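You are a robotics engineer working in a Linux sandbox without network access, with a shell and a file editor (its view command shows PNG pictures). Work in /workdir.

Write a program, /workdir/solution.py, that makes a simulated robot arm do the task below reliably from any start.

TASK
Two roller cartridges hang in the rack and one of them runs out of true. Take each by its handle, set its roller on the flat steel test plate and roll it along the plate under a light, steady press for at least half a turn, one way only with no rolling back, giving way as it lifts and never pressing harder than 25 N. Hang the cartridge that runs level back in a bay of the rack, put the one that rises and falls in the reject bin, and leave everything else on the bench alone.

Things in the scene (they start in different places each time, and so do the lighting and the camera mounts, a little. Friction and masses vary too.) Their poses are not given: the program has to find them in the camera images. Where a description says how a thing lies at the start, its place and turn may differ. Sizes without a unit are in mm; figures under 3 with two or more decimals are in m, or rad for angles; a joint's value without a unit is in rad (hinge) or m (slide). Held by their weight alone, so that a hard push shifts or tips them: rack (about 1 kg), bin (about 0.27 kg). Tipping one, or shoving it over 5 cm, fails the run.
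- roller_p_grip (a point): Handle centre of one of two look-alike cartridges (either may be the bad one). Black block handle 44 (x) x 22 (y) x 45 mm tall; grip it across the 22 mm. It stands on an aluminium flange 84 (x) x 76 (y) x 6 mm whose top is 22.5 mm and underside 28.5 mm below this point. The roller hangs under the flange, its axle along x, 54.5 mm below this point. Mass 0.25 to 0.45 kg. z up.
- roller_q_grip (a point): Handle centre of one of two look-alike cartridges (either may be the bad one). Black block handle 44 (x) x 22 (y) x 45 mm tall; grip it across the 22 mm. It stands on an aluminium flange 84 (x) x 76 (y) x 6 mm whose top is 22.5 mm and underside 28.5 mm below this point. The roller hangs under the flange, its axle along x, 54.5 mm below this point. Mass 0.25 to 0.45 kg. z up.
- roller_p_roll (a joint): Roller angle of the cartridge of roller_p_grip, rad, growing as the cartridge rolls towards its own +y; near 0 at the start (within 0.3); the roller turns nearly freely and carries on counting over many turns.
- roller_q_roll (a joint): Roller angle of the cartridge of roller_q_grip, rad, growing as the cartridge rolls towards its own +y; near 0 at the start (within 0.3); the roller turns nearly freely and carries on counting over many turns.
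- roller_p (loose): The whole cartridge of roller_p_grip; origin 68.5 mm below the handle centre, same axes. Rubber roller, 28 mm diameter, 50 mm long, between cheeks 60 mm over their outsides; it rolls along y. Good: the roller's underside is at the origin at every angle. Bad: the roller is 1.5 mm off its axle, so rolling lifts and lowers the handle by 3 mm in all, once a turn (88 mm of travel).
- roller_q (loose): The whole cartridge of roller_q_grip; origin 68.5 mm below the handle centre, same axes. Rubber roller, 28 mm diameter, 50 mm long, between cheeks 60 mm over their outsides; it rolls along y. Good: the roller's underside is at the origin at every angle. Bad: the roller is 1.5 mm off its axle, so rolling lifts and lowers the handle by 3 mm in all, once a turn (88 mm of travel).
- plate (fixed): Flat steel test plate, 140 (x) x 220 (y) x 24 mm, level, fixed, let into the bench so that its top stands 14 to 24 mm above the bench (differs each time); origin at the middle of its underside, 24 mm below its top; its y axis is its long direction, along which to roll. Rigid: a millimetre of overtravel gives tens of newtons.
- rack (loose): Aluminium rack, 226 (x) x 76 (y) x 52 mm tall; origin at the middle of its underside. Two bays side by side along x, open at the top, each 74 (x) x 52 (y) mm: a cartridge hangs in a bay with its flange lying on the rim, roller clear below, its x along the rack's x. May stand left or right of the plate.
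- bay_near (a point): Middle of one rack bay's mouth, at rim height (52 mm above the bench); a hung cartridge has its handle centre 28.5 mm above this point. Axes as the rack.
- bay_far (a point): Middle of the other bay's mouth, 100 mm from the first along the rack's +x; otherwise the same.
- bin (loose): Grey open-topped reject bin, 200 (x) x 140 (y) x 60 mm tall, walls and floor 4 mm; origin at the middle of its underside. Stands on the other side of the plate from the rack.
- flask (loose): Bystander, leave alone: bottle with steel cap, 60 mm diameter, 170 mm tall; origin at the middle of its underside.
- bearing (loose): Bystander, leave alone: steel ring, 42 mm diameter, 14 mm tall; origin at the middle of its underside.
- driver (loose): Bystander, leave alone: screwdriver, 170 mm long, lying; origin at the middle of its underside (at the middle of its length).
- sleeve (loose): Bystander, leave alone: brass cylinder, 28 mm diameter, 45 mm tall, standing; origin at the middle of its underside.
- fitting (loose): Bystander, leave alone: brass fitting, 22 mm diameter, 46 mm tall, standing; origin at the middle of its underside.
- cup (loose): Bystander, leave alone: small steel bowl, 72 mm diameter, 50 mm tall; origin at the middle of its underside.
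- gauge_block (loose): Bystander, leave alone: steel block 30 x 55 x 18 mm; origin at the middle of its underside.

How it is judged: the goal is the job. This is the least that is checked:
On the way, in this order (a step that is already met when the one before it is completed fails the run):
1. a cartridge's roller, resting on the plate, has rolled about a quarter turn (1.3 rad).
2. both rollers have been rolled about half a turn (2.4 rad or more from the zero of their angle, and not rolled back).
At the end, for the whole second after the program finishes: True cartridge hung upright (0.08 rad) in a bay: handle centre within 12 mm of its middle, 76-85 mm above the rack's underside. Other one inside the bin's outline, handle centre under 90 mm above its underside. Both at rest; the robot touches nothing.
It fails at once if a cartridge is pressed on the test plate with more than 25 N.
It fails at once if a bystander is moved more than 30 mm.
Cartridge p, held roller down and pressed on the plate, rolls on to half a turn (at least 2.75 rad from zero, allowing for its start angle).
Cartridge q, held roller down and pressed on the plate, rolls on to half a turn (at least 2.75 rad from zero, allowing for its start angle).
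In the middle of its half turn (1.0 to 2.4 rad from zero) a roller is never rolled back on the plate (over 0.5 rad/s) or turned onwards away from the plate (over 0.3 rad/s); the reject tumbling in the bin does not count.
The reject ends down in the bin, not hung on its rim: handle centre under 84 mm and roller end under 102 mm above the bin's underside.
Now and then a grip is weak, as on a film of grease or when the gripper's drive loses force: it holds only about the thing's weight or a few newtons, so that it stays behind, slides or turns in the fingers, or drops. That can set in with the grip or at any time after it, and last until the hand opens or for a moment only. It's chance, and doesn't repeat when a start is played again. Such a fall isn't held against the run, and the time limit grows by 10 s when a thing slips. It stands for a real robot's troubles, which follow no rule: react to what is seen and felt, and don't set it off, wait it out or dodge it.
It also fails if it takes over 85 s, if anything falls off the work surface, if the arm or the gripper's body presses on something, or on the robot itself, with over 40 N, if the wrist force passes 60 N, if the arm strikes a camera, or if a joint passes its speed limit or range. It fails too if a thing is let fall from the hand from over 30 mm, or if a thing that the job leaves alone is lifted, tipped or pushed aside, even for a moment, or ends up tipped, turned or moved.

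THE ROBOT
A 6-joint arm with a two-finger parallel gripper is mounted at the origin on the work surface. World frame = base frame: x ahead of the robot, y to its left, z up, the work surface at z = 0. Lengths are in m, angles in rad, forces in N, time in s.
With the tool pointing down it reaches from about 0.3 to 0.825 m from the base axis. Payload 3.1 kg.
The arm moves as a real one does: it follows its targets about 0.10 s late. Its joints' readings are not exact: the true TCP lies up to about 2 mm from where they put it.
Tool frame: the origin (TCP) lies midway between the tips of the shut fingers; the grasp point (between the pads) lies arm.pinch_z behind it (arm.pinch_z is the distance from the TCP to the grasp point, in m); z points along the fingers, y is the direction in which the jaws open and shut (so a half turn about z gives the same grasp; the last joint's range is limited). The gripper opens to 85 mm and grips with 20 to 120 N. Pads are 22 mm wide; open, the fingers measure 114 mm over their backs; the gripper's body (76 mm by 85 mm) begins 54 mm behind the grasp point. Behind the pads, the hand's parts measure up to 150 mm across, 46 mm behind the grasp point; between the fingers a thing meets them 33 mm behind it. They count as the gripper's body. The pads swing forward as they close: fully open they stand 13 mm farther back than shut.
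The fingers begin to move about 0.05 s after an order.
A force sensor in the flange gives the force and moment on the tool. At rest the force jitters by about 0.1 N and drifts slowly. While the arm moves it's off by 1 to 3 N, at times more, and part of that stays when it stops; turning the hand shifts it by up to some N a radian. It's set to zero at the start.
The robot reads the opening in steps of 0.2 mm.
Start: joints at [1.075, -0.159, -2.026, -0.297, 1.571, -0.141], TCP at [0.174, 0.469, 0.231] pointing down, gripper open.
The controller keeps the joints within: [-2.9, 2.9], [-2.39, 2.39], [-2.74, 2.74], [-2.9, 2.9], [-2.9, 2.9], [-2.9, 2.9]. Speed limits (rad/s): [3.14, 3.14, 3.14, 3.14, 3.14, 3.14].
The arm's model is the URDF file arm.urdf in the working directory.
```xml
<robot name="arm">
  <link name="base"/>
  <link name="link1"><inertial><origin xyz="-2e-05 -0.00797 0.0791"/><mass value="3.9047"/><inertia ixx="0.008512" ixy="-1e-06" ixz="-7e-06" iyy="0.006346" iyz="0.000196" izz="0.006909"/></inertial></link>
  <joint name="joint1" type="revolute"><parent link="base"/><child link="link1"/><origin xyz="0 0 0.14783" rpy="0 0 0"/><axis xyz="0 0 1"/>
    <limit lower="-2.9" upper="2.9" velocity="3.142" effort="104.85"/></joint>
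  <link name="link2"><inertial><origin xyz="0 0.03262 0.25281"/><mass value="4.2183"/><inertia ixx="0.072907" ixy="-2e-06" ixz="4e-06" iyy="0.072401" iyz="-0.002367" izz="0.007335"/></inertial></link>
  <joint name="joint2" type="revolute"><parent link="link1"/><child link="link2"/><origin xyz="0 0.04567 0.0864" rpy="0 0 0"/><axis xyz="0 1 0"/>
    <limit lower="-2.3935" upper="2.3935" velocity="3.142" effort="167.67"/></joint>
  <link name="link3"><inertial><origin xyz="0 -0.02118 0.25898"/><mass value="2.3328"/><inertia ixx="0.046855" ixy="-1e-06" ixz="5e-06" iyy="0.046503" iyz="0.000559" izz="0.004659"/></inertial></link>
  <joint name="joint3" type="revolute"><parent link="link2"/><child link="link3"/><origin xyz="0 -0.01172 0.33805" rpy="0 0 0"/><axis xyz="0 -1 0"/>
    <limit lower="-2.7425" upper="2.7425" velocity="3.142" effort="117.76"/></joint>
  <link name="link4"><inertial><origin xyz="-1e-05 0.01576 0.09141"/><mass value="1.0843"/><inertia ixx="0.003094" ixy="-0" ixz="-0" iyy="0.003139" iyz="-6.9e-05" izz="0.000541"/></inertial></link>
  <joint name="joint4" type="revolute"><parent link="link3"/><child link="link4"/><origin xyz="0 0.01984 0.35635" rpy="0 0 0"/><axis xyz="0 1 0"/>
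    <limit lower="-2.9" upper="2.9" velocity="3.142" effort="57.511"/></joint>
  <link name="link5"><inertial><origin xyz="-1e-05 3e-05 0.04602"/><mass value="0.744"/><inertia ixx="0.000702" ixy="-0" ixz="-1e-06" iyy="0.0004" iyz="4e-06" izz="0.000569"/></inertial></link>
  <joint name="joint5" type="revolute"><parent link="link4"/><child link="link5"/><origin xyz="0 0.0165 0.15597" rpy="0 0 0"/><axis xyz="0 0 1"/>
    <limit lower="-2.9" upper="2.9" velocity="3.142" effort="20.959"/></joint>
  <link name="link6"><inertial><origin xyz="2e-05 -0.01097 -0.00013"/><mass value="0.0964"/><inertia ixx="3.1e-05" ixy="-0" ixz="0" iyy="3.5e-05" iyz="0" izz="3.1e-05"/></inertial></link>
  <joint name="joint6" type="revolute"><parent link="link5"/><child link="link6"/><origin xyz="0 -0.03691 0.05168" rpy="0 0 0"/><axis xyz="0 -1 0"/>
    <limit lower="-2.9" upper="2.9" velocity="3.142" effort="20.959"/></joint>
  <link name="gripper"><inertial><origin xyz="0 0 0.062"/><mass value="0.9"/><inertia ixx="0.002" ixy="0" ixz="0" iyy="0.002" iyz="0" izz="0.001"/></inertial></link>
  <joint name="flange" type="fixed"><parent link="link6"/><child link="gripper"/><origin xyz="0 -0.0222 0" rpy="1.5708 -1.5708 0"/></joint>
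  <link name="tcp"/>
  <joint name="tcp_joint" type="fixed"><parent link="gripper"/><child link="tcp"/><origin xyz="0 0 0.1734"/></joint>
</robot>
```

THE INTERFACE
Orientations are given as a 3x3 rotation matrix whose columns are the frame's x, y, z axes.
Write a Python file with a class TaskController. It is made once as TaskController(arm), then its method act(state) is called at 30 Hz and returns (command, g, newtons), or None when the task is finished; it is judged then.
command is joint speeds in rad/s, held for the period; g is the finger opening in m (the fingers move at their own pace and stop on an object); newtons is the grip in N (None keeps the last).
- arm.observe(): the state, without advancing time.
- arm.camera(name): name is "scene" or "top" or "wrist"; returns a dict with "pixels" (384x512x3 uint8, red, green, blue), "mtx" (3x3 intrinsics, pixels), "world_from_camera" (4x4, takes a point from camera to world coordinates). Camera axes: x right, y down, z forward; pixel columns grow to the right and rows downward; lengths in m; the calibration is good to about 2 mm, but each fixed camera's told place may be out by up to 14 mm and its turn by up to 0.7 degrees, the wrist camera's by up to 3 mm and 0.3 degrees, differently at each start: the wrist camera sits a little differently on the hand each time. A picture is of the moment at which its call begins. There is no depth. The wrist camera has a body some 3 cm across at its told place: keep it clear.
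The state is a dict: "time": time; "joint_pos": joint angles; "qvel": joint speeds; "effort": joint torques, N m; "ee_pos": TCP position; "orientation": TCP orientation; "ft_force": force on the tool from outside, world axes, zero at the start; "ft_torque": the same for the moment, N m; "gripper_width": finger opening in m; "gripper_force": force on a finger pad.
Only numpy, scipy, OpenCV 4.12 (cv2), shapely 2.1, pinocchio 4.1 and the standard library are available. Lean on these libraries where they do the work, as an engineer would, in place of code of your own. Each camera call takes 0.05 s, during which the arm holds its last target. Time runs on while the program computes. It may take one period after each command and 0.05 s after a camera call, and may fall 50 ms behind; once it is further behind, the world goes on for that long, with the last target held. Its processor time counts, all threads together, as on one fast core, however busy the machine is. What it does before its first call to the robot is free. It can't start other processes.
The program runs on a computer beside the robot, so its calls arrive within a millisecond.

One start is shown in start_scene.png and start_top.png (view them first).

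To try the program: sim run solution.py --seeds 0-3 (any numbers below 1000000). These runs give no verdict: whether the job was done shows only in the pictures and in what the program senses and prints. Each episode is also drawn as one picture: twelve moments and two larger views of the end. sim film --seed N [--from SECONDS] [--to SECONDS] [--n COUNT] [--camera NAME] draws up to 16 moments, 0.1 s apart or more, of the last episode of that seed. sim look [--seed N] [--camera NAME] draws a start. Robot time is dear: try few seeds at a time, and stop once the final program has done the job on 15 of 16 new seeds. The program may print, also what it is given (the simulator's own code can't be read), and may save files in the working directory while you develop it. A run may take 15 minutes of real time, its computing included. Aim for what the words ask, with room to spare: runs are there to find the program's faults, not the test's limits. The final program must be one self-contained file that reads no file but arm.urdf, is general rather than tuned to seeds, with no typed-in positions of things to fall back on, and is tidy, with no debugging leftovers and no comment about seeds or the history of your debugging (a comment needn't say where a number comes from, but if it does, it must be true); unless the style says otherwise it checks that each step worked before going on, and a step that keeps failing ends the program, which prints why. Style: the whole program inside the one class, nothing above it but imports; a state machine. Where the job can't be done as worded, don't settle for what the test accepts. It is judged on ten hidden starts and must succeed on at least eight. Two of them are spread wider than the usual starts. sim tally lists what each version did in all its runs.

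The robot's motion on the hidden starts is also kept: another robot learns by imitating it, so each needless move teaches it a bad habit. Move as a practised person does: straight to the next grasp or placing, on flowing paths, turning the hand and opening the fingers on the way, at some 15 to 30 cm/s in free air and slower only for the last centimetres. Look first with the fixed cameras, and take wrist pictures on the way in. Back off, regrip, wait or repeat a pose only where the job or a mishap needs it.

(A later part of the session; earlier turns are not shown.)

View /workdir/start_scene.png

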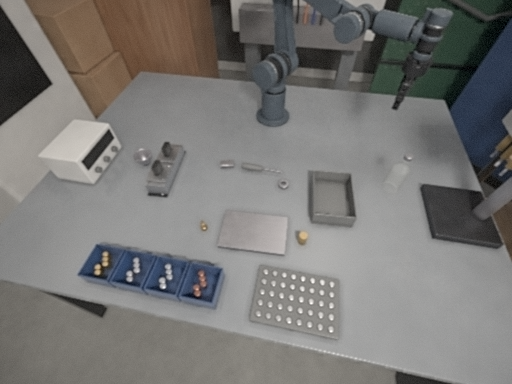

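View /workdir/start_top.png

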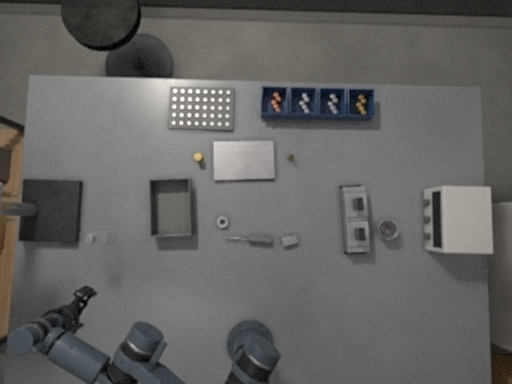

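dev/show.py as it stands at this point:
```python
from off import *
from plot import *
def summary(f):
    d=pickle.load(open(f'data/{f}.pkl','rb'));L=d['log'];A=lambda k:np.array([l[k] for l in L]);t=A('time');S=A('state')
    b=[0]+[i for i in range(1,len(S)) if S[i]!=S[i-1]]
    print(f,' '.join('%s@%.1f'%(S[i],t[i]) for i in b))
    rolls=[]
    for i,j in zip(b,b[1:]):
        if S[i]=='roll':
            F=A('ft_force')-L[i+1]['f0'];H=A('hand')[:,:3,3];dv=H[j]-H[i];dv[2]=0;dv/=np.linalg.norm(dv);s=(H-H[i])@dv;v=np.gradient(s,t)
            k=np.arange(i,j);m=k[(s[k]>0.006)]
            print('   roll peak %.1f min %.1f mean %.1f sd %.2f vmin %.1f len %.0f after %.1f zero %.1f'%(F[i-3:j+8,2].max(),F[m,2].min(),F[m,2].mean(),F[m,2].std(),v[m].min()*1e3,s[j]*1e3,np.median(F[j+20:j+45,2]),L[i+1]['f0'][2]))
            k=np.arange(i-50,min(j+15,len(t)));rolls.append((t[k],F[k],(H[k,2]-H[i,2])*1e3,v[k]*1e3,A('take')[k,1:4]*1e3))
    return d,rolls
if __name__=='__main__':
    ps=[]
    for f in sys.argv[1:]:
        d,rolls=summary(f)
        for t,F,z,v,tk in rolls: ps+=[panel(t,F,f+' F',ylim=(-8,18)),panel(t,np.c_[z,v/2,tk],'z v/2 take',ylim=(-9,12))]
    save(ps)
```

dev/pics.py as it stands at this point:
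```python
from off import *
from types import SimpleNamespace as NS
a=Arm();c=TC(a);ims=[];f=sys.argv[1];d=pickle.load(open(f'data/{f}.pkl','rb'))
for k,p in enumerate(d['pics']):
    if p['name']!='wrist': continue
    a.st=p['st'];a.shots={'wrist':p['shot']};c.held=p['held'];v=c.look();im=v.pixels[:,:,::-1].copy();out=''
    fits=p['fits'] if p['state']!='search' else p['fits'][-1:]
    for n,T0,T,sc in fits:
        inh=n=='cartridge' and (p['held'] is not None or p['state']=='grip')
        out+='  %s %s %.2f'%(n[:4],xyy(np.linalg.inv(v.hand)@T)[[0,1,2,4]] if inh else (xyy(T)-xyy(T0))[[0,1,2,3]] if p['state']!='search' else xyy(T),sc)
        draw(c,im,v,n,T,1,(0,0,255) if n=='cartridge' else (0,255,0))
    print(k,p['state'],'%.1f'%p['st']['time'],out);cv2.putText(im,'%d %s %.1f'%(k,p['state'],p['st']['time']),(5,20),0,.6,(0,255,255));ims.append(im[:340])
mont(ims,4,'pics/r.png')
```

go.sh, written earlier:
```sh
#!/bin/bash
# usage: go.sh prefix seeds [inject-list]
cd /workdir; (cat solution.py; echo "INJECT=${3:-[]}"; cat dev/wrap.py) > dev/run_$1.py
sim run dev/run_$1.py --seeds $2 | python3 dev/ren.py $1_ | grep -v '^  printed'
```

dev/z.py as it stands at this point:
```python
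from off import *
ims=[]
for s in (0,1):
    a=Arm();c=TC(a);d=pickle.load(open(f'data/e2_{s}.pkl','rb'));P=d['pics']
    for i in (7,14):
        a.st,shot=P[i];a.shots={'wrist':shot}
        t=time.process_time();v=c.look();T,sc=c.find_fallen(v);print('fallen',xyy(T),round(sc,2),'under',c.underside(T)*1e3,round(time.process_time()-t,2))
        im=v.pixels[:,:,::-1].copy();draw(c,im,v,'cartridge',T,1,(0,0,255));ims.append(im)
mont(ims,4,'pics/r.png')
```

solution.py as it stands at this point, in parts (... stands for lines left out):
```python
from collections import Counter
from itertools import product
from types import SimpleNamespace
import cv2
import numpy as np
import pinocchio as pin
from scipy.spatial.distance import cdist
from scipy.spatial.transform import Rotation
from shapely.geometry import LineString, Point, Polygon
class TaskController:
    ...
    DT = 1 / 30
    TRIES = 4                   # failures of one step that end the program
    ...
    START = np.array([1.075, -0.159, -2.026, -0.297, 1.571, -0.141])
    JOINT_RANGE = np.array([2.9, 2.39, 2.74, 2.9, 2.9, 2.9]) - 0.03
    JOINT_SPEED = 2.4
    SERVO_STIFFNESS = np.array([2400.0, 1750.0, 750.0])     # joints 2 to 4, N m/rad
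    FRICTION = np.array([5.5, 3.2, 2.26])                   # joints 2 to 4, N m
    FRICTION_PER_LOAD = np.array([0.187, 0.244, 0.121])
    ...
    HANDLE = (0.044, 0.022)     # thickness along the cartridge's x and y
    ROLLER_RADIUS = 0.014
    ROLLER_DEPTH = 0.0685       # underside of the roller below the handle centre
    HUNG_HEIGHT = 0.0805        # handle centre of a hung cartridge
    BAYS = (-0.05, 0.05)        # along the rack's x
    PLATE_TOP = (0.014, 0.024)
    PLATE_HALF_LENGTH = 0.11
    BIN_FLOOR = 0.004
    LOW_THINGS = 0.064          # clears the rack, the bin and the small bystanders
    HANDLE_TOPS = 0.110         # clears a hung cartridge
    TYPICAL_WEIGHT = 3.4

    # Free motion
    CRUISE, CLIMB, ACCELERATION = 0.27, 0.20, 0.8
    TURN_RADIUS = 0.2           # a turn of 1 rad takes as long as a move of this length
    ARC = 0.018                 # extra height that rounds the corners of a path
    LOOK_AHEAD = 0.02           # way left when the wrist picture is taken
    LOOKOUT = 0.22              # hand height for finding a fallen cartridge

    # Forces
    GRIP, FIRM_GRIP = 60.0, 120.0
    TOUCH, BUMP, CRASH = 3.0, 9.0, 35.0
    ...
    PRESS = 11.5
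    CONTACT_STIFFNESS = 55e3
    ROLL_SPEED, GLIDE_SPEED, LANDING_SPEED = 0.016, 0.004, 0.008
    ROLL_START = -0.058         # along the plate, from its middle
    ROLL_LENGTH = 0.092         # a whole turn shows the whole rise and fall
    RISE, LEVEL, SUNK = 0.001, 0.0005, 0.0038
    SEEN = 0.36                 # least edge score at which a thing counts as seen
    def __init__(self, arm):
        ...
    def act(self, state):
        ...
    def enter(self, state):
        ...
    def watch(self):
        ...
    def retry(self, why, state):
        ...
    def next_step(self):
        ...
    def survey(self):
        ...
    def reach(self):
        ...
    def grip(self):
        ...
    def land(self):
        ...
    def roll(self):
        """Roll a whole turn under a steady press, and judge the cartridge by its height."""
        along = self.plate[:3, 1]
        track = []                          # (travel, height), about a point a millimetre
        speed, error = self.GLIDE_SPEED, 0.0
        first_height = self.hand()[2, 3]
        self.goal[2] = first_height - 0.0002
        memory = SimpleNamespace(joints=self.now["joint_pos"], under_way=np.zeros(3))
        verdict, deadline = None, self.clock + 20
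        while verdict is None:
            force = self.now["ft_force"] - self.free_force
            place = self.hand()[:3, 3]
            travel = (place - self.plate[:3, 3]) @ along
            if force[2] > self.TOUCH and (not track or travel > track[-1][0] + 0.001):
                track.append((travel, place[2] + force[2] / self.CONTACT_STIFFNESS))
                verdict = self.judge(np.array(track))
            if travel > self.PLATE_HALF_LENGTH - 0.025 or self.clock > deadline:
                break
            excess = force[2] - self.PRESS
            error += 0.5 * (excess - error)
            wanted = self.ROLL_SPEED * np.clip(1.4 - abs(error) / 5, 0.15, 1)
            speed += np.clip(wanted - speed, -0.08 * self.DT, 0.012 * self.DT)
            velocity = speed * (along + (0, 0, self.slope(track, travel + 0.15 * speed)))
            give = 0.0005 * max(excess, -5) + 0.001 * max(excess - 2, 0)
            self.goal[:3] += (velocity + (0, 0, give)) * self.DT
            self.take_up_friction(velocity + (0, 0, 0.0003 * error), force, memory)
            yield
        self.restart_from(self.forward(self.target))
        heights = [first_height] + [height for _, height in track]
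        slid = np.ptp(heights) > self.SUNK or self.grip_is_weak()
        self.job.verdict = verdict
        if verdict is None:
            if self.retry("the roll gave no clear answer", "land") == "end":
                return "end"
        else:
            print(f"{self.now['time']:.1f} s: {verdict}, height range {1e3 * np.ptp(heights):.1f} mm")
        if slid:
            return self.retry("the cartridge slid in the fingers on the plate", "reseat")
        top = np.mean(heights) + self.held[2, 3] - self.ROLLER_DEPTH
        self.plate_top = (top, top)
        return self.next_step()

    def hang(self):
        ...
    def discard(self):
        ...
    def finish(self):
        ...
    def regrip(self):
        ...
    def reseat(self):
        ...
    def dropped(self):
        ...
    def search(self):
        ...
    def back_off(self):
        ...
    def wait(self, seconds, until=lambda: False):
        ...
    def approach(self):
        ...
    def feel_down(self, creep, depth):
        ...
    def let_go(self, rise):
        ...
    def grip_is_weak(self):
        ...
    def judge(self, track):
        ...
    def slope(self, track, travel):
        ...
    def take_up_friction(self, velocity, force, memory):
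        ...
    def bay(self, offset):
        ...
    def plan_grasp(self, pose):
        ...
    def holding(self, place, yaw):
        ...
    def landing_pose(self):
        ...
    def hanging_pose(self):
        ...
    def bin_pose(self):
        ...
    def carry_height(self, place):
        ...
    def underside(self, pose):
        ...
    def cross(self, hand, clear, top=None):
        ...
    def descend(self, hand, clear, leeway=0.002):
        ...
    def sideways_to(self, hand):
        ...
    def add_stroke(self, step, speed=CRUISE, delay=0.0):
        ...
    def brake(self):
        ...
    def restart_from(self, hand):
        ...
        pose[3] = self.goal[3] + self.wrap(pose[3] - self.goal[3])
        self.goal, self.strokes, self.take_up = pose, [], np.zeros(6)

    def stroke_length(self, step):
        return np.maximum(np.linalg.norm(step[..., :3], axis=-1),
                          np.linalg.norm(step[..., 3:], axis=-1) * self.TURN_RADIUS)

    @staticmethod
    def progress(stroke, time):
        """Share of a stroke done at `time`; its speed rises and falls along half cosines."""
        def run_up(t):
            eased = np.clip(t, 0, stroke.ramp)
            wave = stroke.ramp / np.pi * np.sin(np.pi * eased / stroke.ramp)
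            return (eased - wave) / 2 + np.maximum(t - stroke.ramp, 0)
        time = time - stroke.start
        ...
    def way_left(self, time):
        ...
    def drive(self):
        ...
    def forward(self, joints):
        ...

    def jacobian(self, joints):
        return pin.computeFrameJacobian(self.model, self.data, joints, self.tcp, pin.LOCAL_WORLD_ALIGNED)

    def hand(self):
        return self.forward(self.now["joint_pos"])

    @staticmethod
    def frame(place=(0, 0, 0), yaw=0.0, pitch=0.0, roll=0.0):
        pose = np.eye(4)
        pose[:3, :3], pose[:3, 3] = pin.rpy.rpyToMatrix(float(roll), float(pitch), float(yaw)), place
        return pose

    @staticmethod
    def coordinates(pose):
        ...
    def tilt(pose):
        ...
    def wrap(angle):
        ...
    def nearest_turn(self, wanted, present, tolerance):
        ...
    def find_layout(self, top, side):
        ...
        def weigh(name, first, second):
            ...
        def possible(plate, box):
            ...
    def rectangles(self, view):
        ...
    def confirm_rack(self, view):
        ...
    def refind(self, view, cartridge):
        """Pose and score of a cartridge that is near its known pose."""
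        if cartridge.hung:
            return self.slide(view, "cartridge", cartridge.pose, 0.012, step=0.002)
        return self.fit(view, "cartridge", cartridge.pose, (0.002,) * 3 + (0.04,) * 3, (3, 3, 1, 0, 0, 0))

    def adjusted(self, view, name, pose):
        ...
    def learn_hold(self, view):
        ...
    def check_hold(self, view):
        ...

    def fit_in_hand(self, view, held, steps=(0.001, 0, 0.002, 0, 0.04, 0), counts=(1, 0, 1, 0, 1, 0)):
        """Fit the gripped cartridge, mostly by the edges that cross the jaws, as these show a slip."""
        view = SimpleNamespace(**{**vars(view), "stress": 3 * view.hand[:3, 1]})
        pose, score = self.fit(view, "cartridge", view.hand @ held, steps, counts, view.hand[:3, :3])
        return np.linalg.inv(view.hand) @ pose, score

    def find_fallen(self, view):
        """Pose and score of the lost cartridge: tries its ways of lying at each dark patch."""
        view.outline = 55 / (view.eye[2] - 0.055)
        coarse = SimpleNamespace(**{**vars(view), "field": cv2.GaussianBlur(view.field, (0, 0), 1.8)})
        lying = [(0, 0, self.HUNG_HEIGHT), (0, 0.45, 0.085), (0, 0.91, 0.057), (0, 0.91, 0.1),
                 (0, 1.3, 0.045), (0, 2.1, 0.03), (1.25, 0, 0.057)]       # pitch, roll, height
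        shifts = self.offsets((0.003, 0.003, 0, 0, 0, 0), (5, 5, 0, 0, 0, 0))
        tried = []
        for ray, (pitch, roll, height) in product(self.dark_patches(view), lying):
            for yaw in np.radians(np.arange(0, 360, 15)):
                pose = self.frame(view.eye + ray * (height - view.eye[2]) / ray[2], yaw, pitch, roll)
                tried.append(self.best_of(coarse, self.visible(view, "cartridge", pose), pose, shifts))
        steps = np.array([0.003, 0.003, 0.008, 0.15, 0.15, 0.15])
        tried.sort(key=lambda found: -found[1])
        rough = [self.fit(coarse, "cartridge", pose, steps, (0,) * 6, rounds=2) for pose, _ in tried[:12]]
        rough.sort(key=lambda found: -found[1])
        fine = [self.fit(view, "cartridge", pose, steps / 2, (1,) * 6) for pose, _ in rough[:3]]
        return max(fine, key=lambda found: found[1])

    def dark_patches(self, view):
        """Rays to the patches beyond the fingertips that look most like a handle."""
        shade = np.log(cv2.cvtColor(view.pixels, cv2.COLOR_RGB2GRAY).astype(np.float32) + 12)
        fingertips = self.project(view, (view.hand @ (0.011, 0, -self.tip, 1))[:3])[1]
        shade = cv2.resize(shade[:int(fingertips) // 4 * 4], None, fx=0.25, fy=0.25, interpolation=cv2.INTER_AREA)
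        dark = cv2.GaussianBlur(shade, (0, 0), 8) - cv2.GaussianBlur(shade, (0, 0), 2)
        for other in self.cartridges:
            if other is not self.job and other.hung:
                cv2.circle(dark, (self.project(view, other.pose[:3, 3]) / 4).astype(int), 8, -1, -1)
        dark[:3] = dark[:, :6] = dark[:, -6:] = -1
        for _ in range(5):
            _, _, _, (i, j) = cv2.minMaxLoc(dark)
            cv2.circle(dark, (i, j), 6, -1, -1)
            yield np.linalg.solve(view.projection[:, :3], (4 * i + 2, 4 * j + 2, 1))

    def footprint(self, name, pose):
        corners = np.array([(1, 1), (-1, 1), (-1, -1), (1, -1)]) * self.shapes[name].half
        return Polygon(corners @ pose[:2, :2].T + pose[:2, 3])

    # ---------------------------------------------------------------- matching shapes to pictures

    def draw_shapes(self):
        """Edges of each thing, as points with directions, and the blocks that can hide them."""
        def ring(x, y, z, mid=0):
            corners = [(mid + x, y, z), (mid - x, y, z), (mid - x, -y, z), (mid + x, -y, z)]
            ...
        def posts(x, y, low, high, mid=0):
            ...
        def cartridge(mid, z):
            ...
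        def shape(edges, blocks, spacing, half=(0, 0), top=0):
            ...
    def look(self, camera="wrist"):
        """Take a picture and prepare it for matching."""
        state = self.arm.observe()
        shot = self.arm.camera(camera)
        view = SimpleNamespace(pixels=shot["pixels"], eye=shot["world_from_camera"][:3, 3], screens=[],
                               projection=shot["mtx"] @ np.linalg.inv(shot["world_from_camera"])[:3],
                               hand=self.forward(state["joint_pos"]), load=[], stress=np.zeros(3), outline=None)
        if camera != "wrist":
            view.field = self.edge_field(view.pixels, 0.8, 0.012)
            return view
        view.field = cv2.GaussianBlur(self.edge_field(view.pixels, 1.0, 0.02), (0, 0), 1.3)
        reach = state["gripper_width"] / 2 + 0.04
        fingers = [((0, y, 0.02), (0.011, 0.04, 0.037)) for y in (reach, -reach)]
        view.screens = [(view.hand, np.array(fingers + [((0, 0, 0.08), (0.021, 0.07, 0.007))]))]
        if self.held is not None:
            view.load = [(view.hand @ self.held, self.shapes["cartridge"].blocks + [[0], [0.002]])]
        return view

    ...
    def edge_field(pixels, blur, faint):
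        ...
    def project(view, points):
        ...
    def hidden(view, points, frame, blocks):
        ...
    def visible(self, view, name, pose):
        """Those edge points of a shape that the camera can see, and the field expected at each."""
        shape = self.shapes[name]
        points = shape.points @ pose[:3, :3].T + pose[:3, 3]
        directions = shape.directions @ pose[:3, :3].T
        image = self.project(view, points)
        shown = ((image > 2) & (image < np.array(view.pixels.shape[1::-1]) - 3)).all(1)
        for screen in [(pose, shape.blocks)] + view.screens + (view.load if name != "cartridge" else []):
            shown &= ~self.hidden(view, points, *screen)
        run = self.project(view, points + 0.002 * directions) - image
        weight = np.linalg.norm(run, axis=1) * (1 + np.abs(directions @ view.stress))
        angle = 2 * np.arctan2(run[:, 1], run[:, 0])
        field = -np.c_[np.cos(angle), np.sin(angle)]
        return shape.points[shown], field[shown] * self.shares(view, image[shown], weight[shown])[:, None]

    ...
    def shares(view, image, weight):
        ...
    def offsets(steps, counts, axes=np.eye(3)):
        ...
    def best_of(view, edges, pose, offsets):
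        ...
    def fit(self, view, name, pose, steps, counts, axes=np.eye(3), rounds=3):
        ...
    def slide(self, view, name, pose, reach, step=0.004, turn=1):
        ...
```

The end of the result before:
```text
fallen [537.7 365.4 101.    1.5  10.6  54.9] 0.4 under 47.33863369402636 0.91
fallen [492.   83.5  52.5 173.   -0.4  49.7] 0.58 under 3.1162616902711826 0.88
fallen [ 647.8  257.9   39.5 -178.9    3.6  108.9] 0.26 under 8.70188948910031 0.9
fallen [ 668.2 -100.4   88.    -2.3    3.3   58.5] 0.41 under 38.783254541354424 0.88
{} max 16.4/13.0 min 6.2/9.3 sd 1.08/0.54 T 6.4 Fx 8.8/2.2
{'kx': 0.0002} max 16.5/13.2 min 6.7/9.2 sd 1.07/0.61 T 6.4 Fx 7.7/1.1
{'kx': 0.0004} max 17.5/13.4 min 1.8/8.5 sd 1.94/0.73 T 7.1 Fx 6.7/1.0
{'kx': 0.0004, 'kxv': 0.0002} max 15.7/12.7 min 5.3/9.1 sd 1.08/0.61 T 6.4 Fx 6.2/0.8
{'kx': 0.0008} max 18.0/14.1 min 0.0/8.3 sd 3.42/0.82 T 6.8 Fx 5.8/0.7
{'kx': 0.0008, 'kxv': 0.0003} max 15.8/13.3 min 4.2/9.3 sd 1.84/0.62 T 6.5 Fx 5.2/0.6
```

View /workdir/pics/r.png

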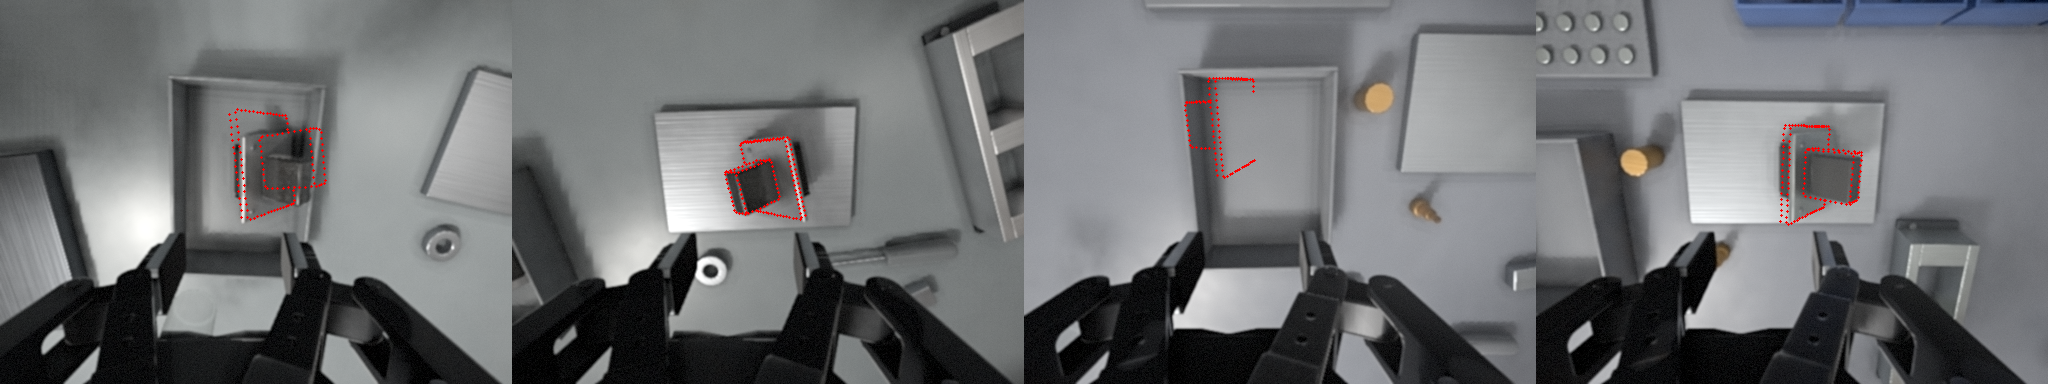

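```bash
cd /workdir; python3 - <<'E'
s=open('solution.py').read()
def rep(a,b):
    global s
    assert s.count(a)==1,(a,s.count(a));s=s.replace(a,b)
a=s.index("    def find_fallen");b=s.index("    def dark_patches")
s=s[:a]+'''    def find_fallen(self, view):
        """Pose and score of the lost cartridge: tries its ways of lying at each dark patch."""
        view.whole = True
        coarse = SimpleNamespace(**{**vars(view), "field": cv2.GaussianBlur(view.field, (0, 0), 1.8)})
        shifts = self.offsets((0.0035, 0.0035, 0, 0, 0, 0), (6, 6, 0, 0, 0, 0))
        tried = {lying: [] for lying in self.WAYS_OF_LYING}
        for ray, lying, yaw in product(self.dark_patches(view), tried, np.radians(np.arange(0, 360, 15))):
            pose = self.frame(view.eye + ray * (0.055 - view.eye[2]) / ray[2], yaw, *lying)
            pose = self.resting(view, pose)
            tried[lying].append(self.best_of(coarse, self.visible(view, "cartridge", pose), pose, shifts))
        found = []
        for poses in tried.values():
            for pose, _ in sorted(poses, key=lambda match: -match[1])[:3]:
                pose, _ = self.fit(coarse, "cartridge", self.resting(view, pose),
                                   (0.003, 0.003, 0, 0.12, 0.12, 0.12), (1, 1, 0, 1, 1, 1), rounds=1)
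                found.append(self.fit_lying(view, self.resting(view, pose)))
        pose, score = max(found, key=lambda match: match[1])
        perched = self.fit(view, "cartridge", pose, (0.002, 0.002, 0.008, 0.06, 0.06, 0.06), (1, 1, 2, 1, 1, 1))
        return perched if perched[1] > score + 0.04 else (pose, score)

    def fit_lying(self, view, pose, count=1):
        return self.fit(view, "cartridge", pose, (0.002, 0.002, 0, 0.05, 0.05, 0.05),
                        (count, count, 0, 0, 0, 0), rounds=2)

    def resting(self, view, pose):
        """`pose`, moved along the line of sight until the cartridge rests on what is under it."""
        middle = (pose @ (0, 0, -0.03, 1))[:3]
        support = 0.0
        for name, thing, height in (("plate", self.plate, np.mean(self.plate_top)),
                                    ("bin", self.bin, self.BIN_FLOOR), ("rack", self.rack, 0.052)):
            if (np.abs((middle - thing[:3, 3]) @ thing[:3, :2]) < self.shapes[name].half).all():
                support = height
        rise = support - self.underside(pose)
        if support == 0.052 and self.tilt(pose) < 0.6:          # roller down in a bay
            rise = self.HUNG_HEIGHT + 0.012 * self.tilt(pose) - pose[2, 3]
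        sight = pose[:3, 3] - view.eye
        return self.frame(sight * rise / sight[2]) @ pose

'''+s[b:]
rep("""    TYPICAL_WEIGHT = 3.4
""","""    TYPICAL_WEIGHT = 3.4
    # (pitch, roll) at rest: upright, askew, on roller and flange, on flange and handle, on end
    WAYS_OF_LYING = ((0, 0), (0, 0.5), (0, 0.91), (0, 2.1), (1.25, 0))
""")
rep("outline=None","whole=False")
a=s.index("        return shape.points[shown], field[shown]");b=s.index("    @staticmethod\n    def offsets")
s=s[:a]+'''        image, weight = image[shown], weight[shown]
        if view.whole:      # unlike poses compete: edges that are hidden or coincide earn nothing
            crowding = np.exp(-cdist(image, image, "sqeuclidean") / 18) @ weight / 3
            weight = weight / np.maximum(crowding, 1) * (view.eye[2] - pose[2, 3]) / 55
        else:
            weight = weight / (weight.sum() + 1e-9)
        return shape.points[shown], field[shown] * weight[:, None]

'''+s[b:]
rep("""        return self.fit(view, "cartridge", cartridge.pose, (0.002,) * 3 + (0.04,) * 3, (3, 3, 1, 0, 0, 0))""","""        return self.fit_lying(view, cartridge.pose, 4)""")
rep("""            self.goal[:3] += (velocity + (0, 0, give)) * self.DT
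            self.take_up_friction(velocity + (0, 0, 0.0003 * error), force, memory)
""","""            scrub = axle * (force @ axle)
            self.goal[:3] += (velocity + (0, 0, give) + 0.0003 * scrub) * self.DT
            self.take_up_friction(velocity + (0, 0, 0.0003 * error) + 0.00015 * scrub, force, memory)
""")
rep("        along = self.plate[:3, 1]\n","        axle, along = self.plate[:3, :2].T\n")
open('solution.py','w').write(s)
s=open('dev/z.py').read()
s=s.replace("P=d['pics']","P=d['pics'];c.plate,c.bin,c.rack=[d['poses'][k] for k in 'PBR']")
open('dev/z.py','w').write(s)
E
python3 dev/z.py; dev/go.sh b 4 "[('land',1,0.8,0.3,0.04),('discard',1,0.9,0.3,0.04)]"; python3 dev/show.py b_4; cp pics/r.png pics/r0.png; python3 dev/pics.py b_4
```

View /workdir/pics/r.png

```text
fallen [511.7 365.   64.2  -4.1  -2.1  31.6] 0.44 under 2.8768402720512967 0.84
fallen [492.2  83.6  53.  172.5  -0.8  47.1] 0.58 under 1.5035592707596315 0.8
fallen [651.5 292.5  55.6 173.9   4.1  55.5] 0.28 under 5.717811816355903 0.83
fallen [ 662.4 -106.2   68.6   -2.3    3.1   56.8] 0.51 under 19.348157458484874 0.81
seed 4: ran (22.15 s, 0.62 s of it while the program computed)
  peaks (forces smoothed over 0.04 s; joint_speed as a share of its limit): {'wrist_N': 5.39, 'joint_speed': 0.6}
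    inject land 5.78
    6.4 s: the cartridge fell
    15.3 s: the cartridge did not go into its bay
    17.1 s: the cartridge did not go into its bay
    19.0 s: the cartridge did not go into its bay
    Giving up: the cartridge did not go into its bay, 4 times.
seed 4 drawn, picture: /workdir/pics/film_28_4.png
1 run
b_4 survey@0.0 reach@0.4 grip@4.6 land@4.9 dropped@6.4 search@6.4 reach@7.5 grip@10.5 hang@10.9 back_off@15.3 hang@15.8 back_off@17.1 hang@17.6 back_off@19.0 hang@19.5 end@20.9
2 reach 3.3   load [11.5 -2.   0.   1.7] 0.64  cart [0.  0.5 0.  1.7] 0.65
3 grip 4.9   cart [ 0.   0.4 -1.   0.1] 0.51  cart [ 0.7  0.4 -1.5  2.7] 0.55
4 land 5.9   cart [ 0.7  0.4 -1.5  2.7] -0.03  cart [ 3.4  0.4  0.3 -3.6] 0.12  cart [  7.9   0.4 -40.8  14.2] 0.42  plat [0.  0.8 0.  0.6] 0.57
5 search 7.5   cart [ 573.5  -15.5   63.3 -160.6    0.    46.2] 0.58
6 reach 9.2   cart [ 1.   0.5  0.  -0.8] 0.49
7 grip 10.9   cart [-9.  -0.  -8.5  0. ] 0.65
8 hang 14.2   cart [-8.7 -0.  -8.5  0. ] 0.51  cart [-11.2  -0.  -14.    0. ] 0.60  cart [ -6.7  -0.  -19.    0. ] 0.43
9 hang 16.0   cart [-11.2  -0.  -14.    0. ] 0.59  cart [-12.8  -0.  -17.    0. ] 0.61  cart [-12.2  -0.  -15.5   0. ] 0.61  rack [0. 0. 0. 0.] 0.00
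10 hang 17.8   cart [-11.2  -0.  -14.    0. ] 0.60  cart [-12.8  -0.  -17.    0. ] 0.61  cart [-12.4  -0.  -16.3   0. ] 0.61  rack [0. 0. 0. 0.] 0.00
11 hang 19.7   cart [-11.2  -0.  -14.    0. ] 0.60  cart [-12.7  -0.  -16.8   0. ] 0.61  cart [-12.2  -0.  -15.5   0. ] 0.61  rack [0. 0. 0. 0.] 0.00
Traceback (most recent call last):
  File "/workdir/dev/show.py", line 20, in <module>
    save(ps)
    ~~~~^^^^
  File "/workdir/dev/plot.py", line 17, in save
    cv2.imwrite(out,np.vstack([np.hstack(ps[i:i+cols]) for i in range(0,len(ps),cols)]))
                    ~~~~~~~~~^^^^^^^^^^^^^^^^^^^^^^^^^^^^^^^^^^^^^^^^^^^^^^^^^^^^^^^^^^
ValueError: need at least one array to concatenate
```

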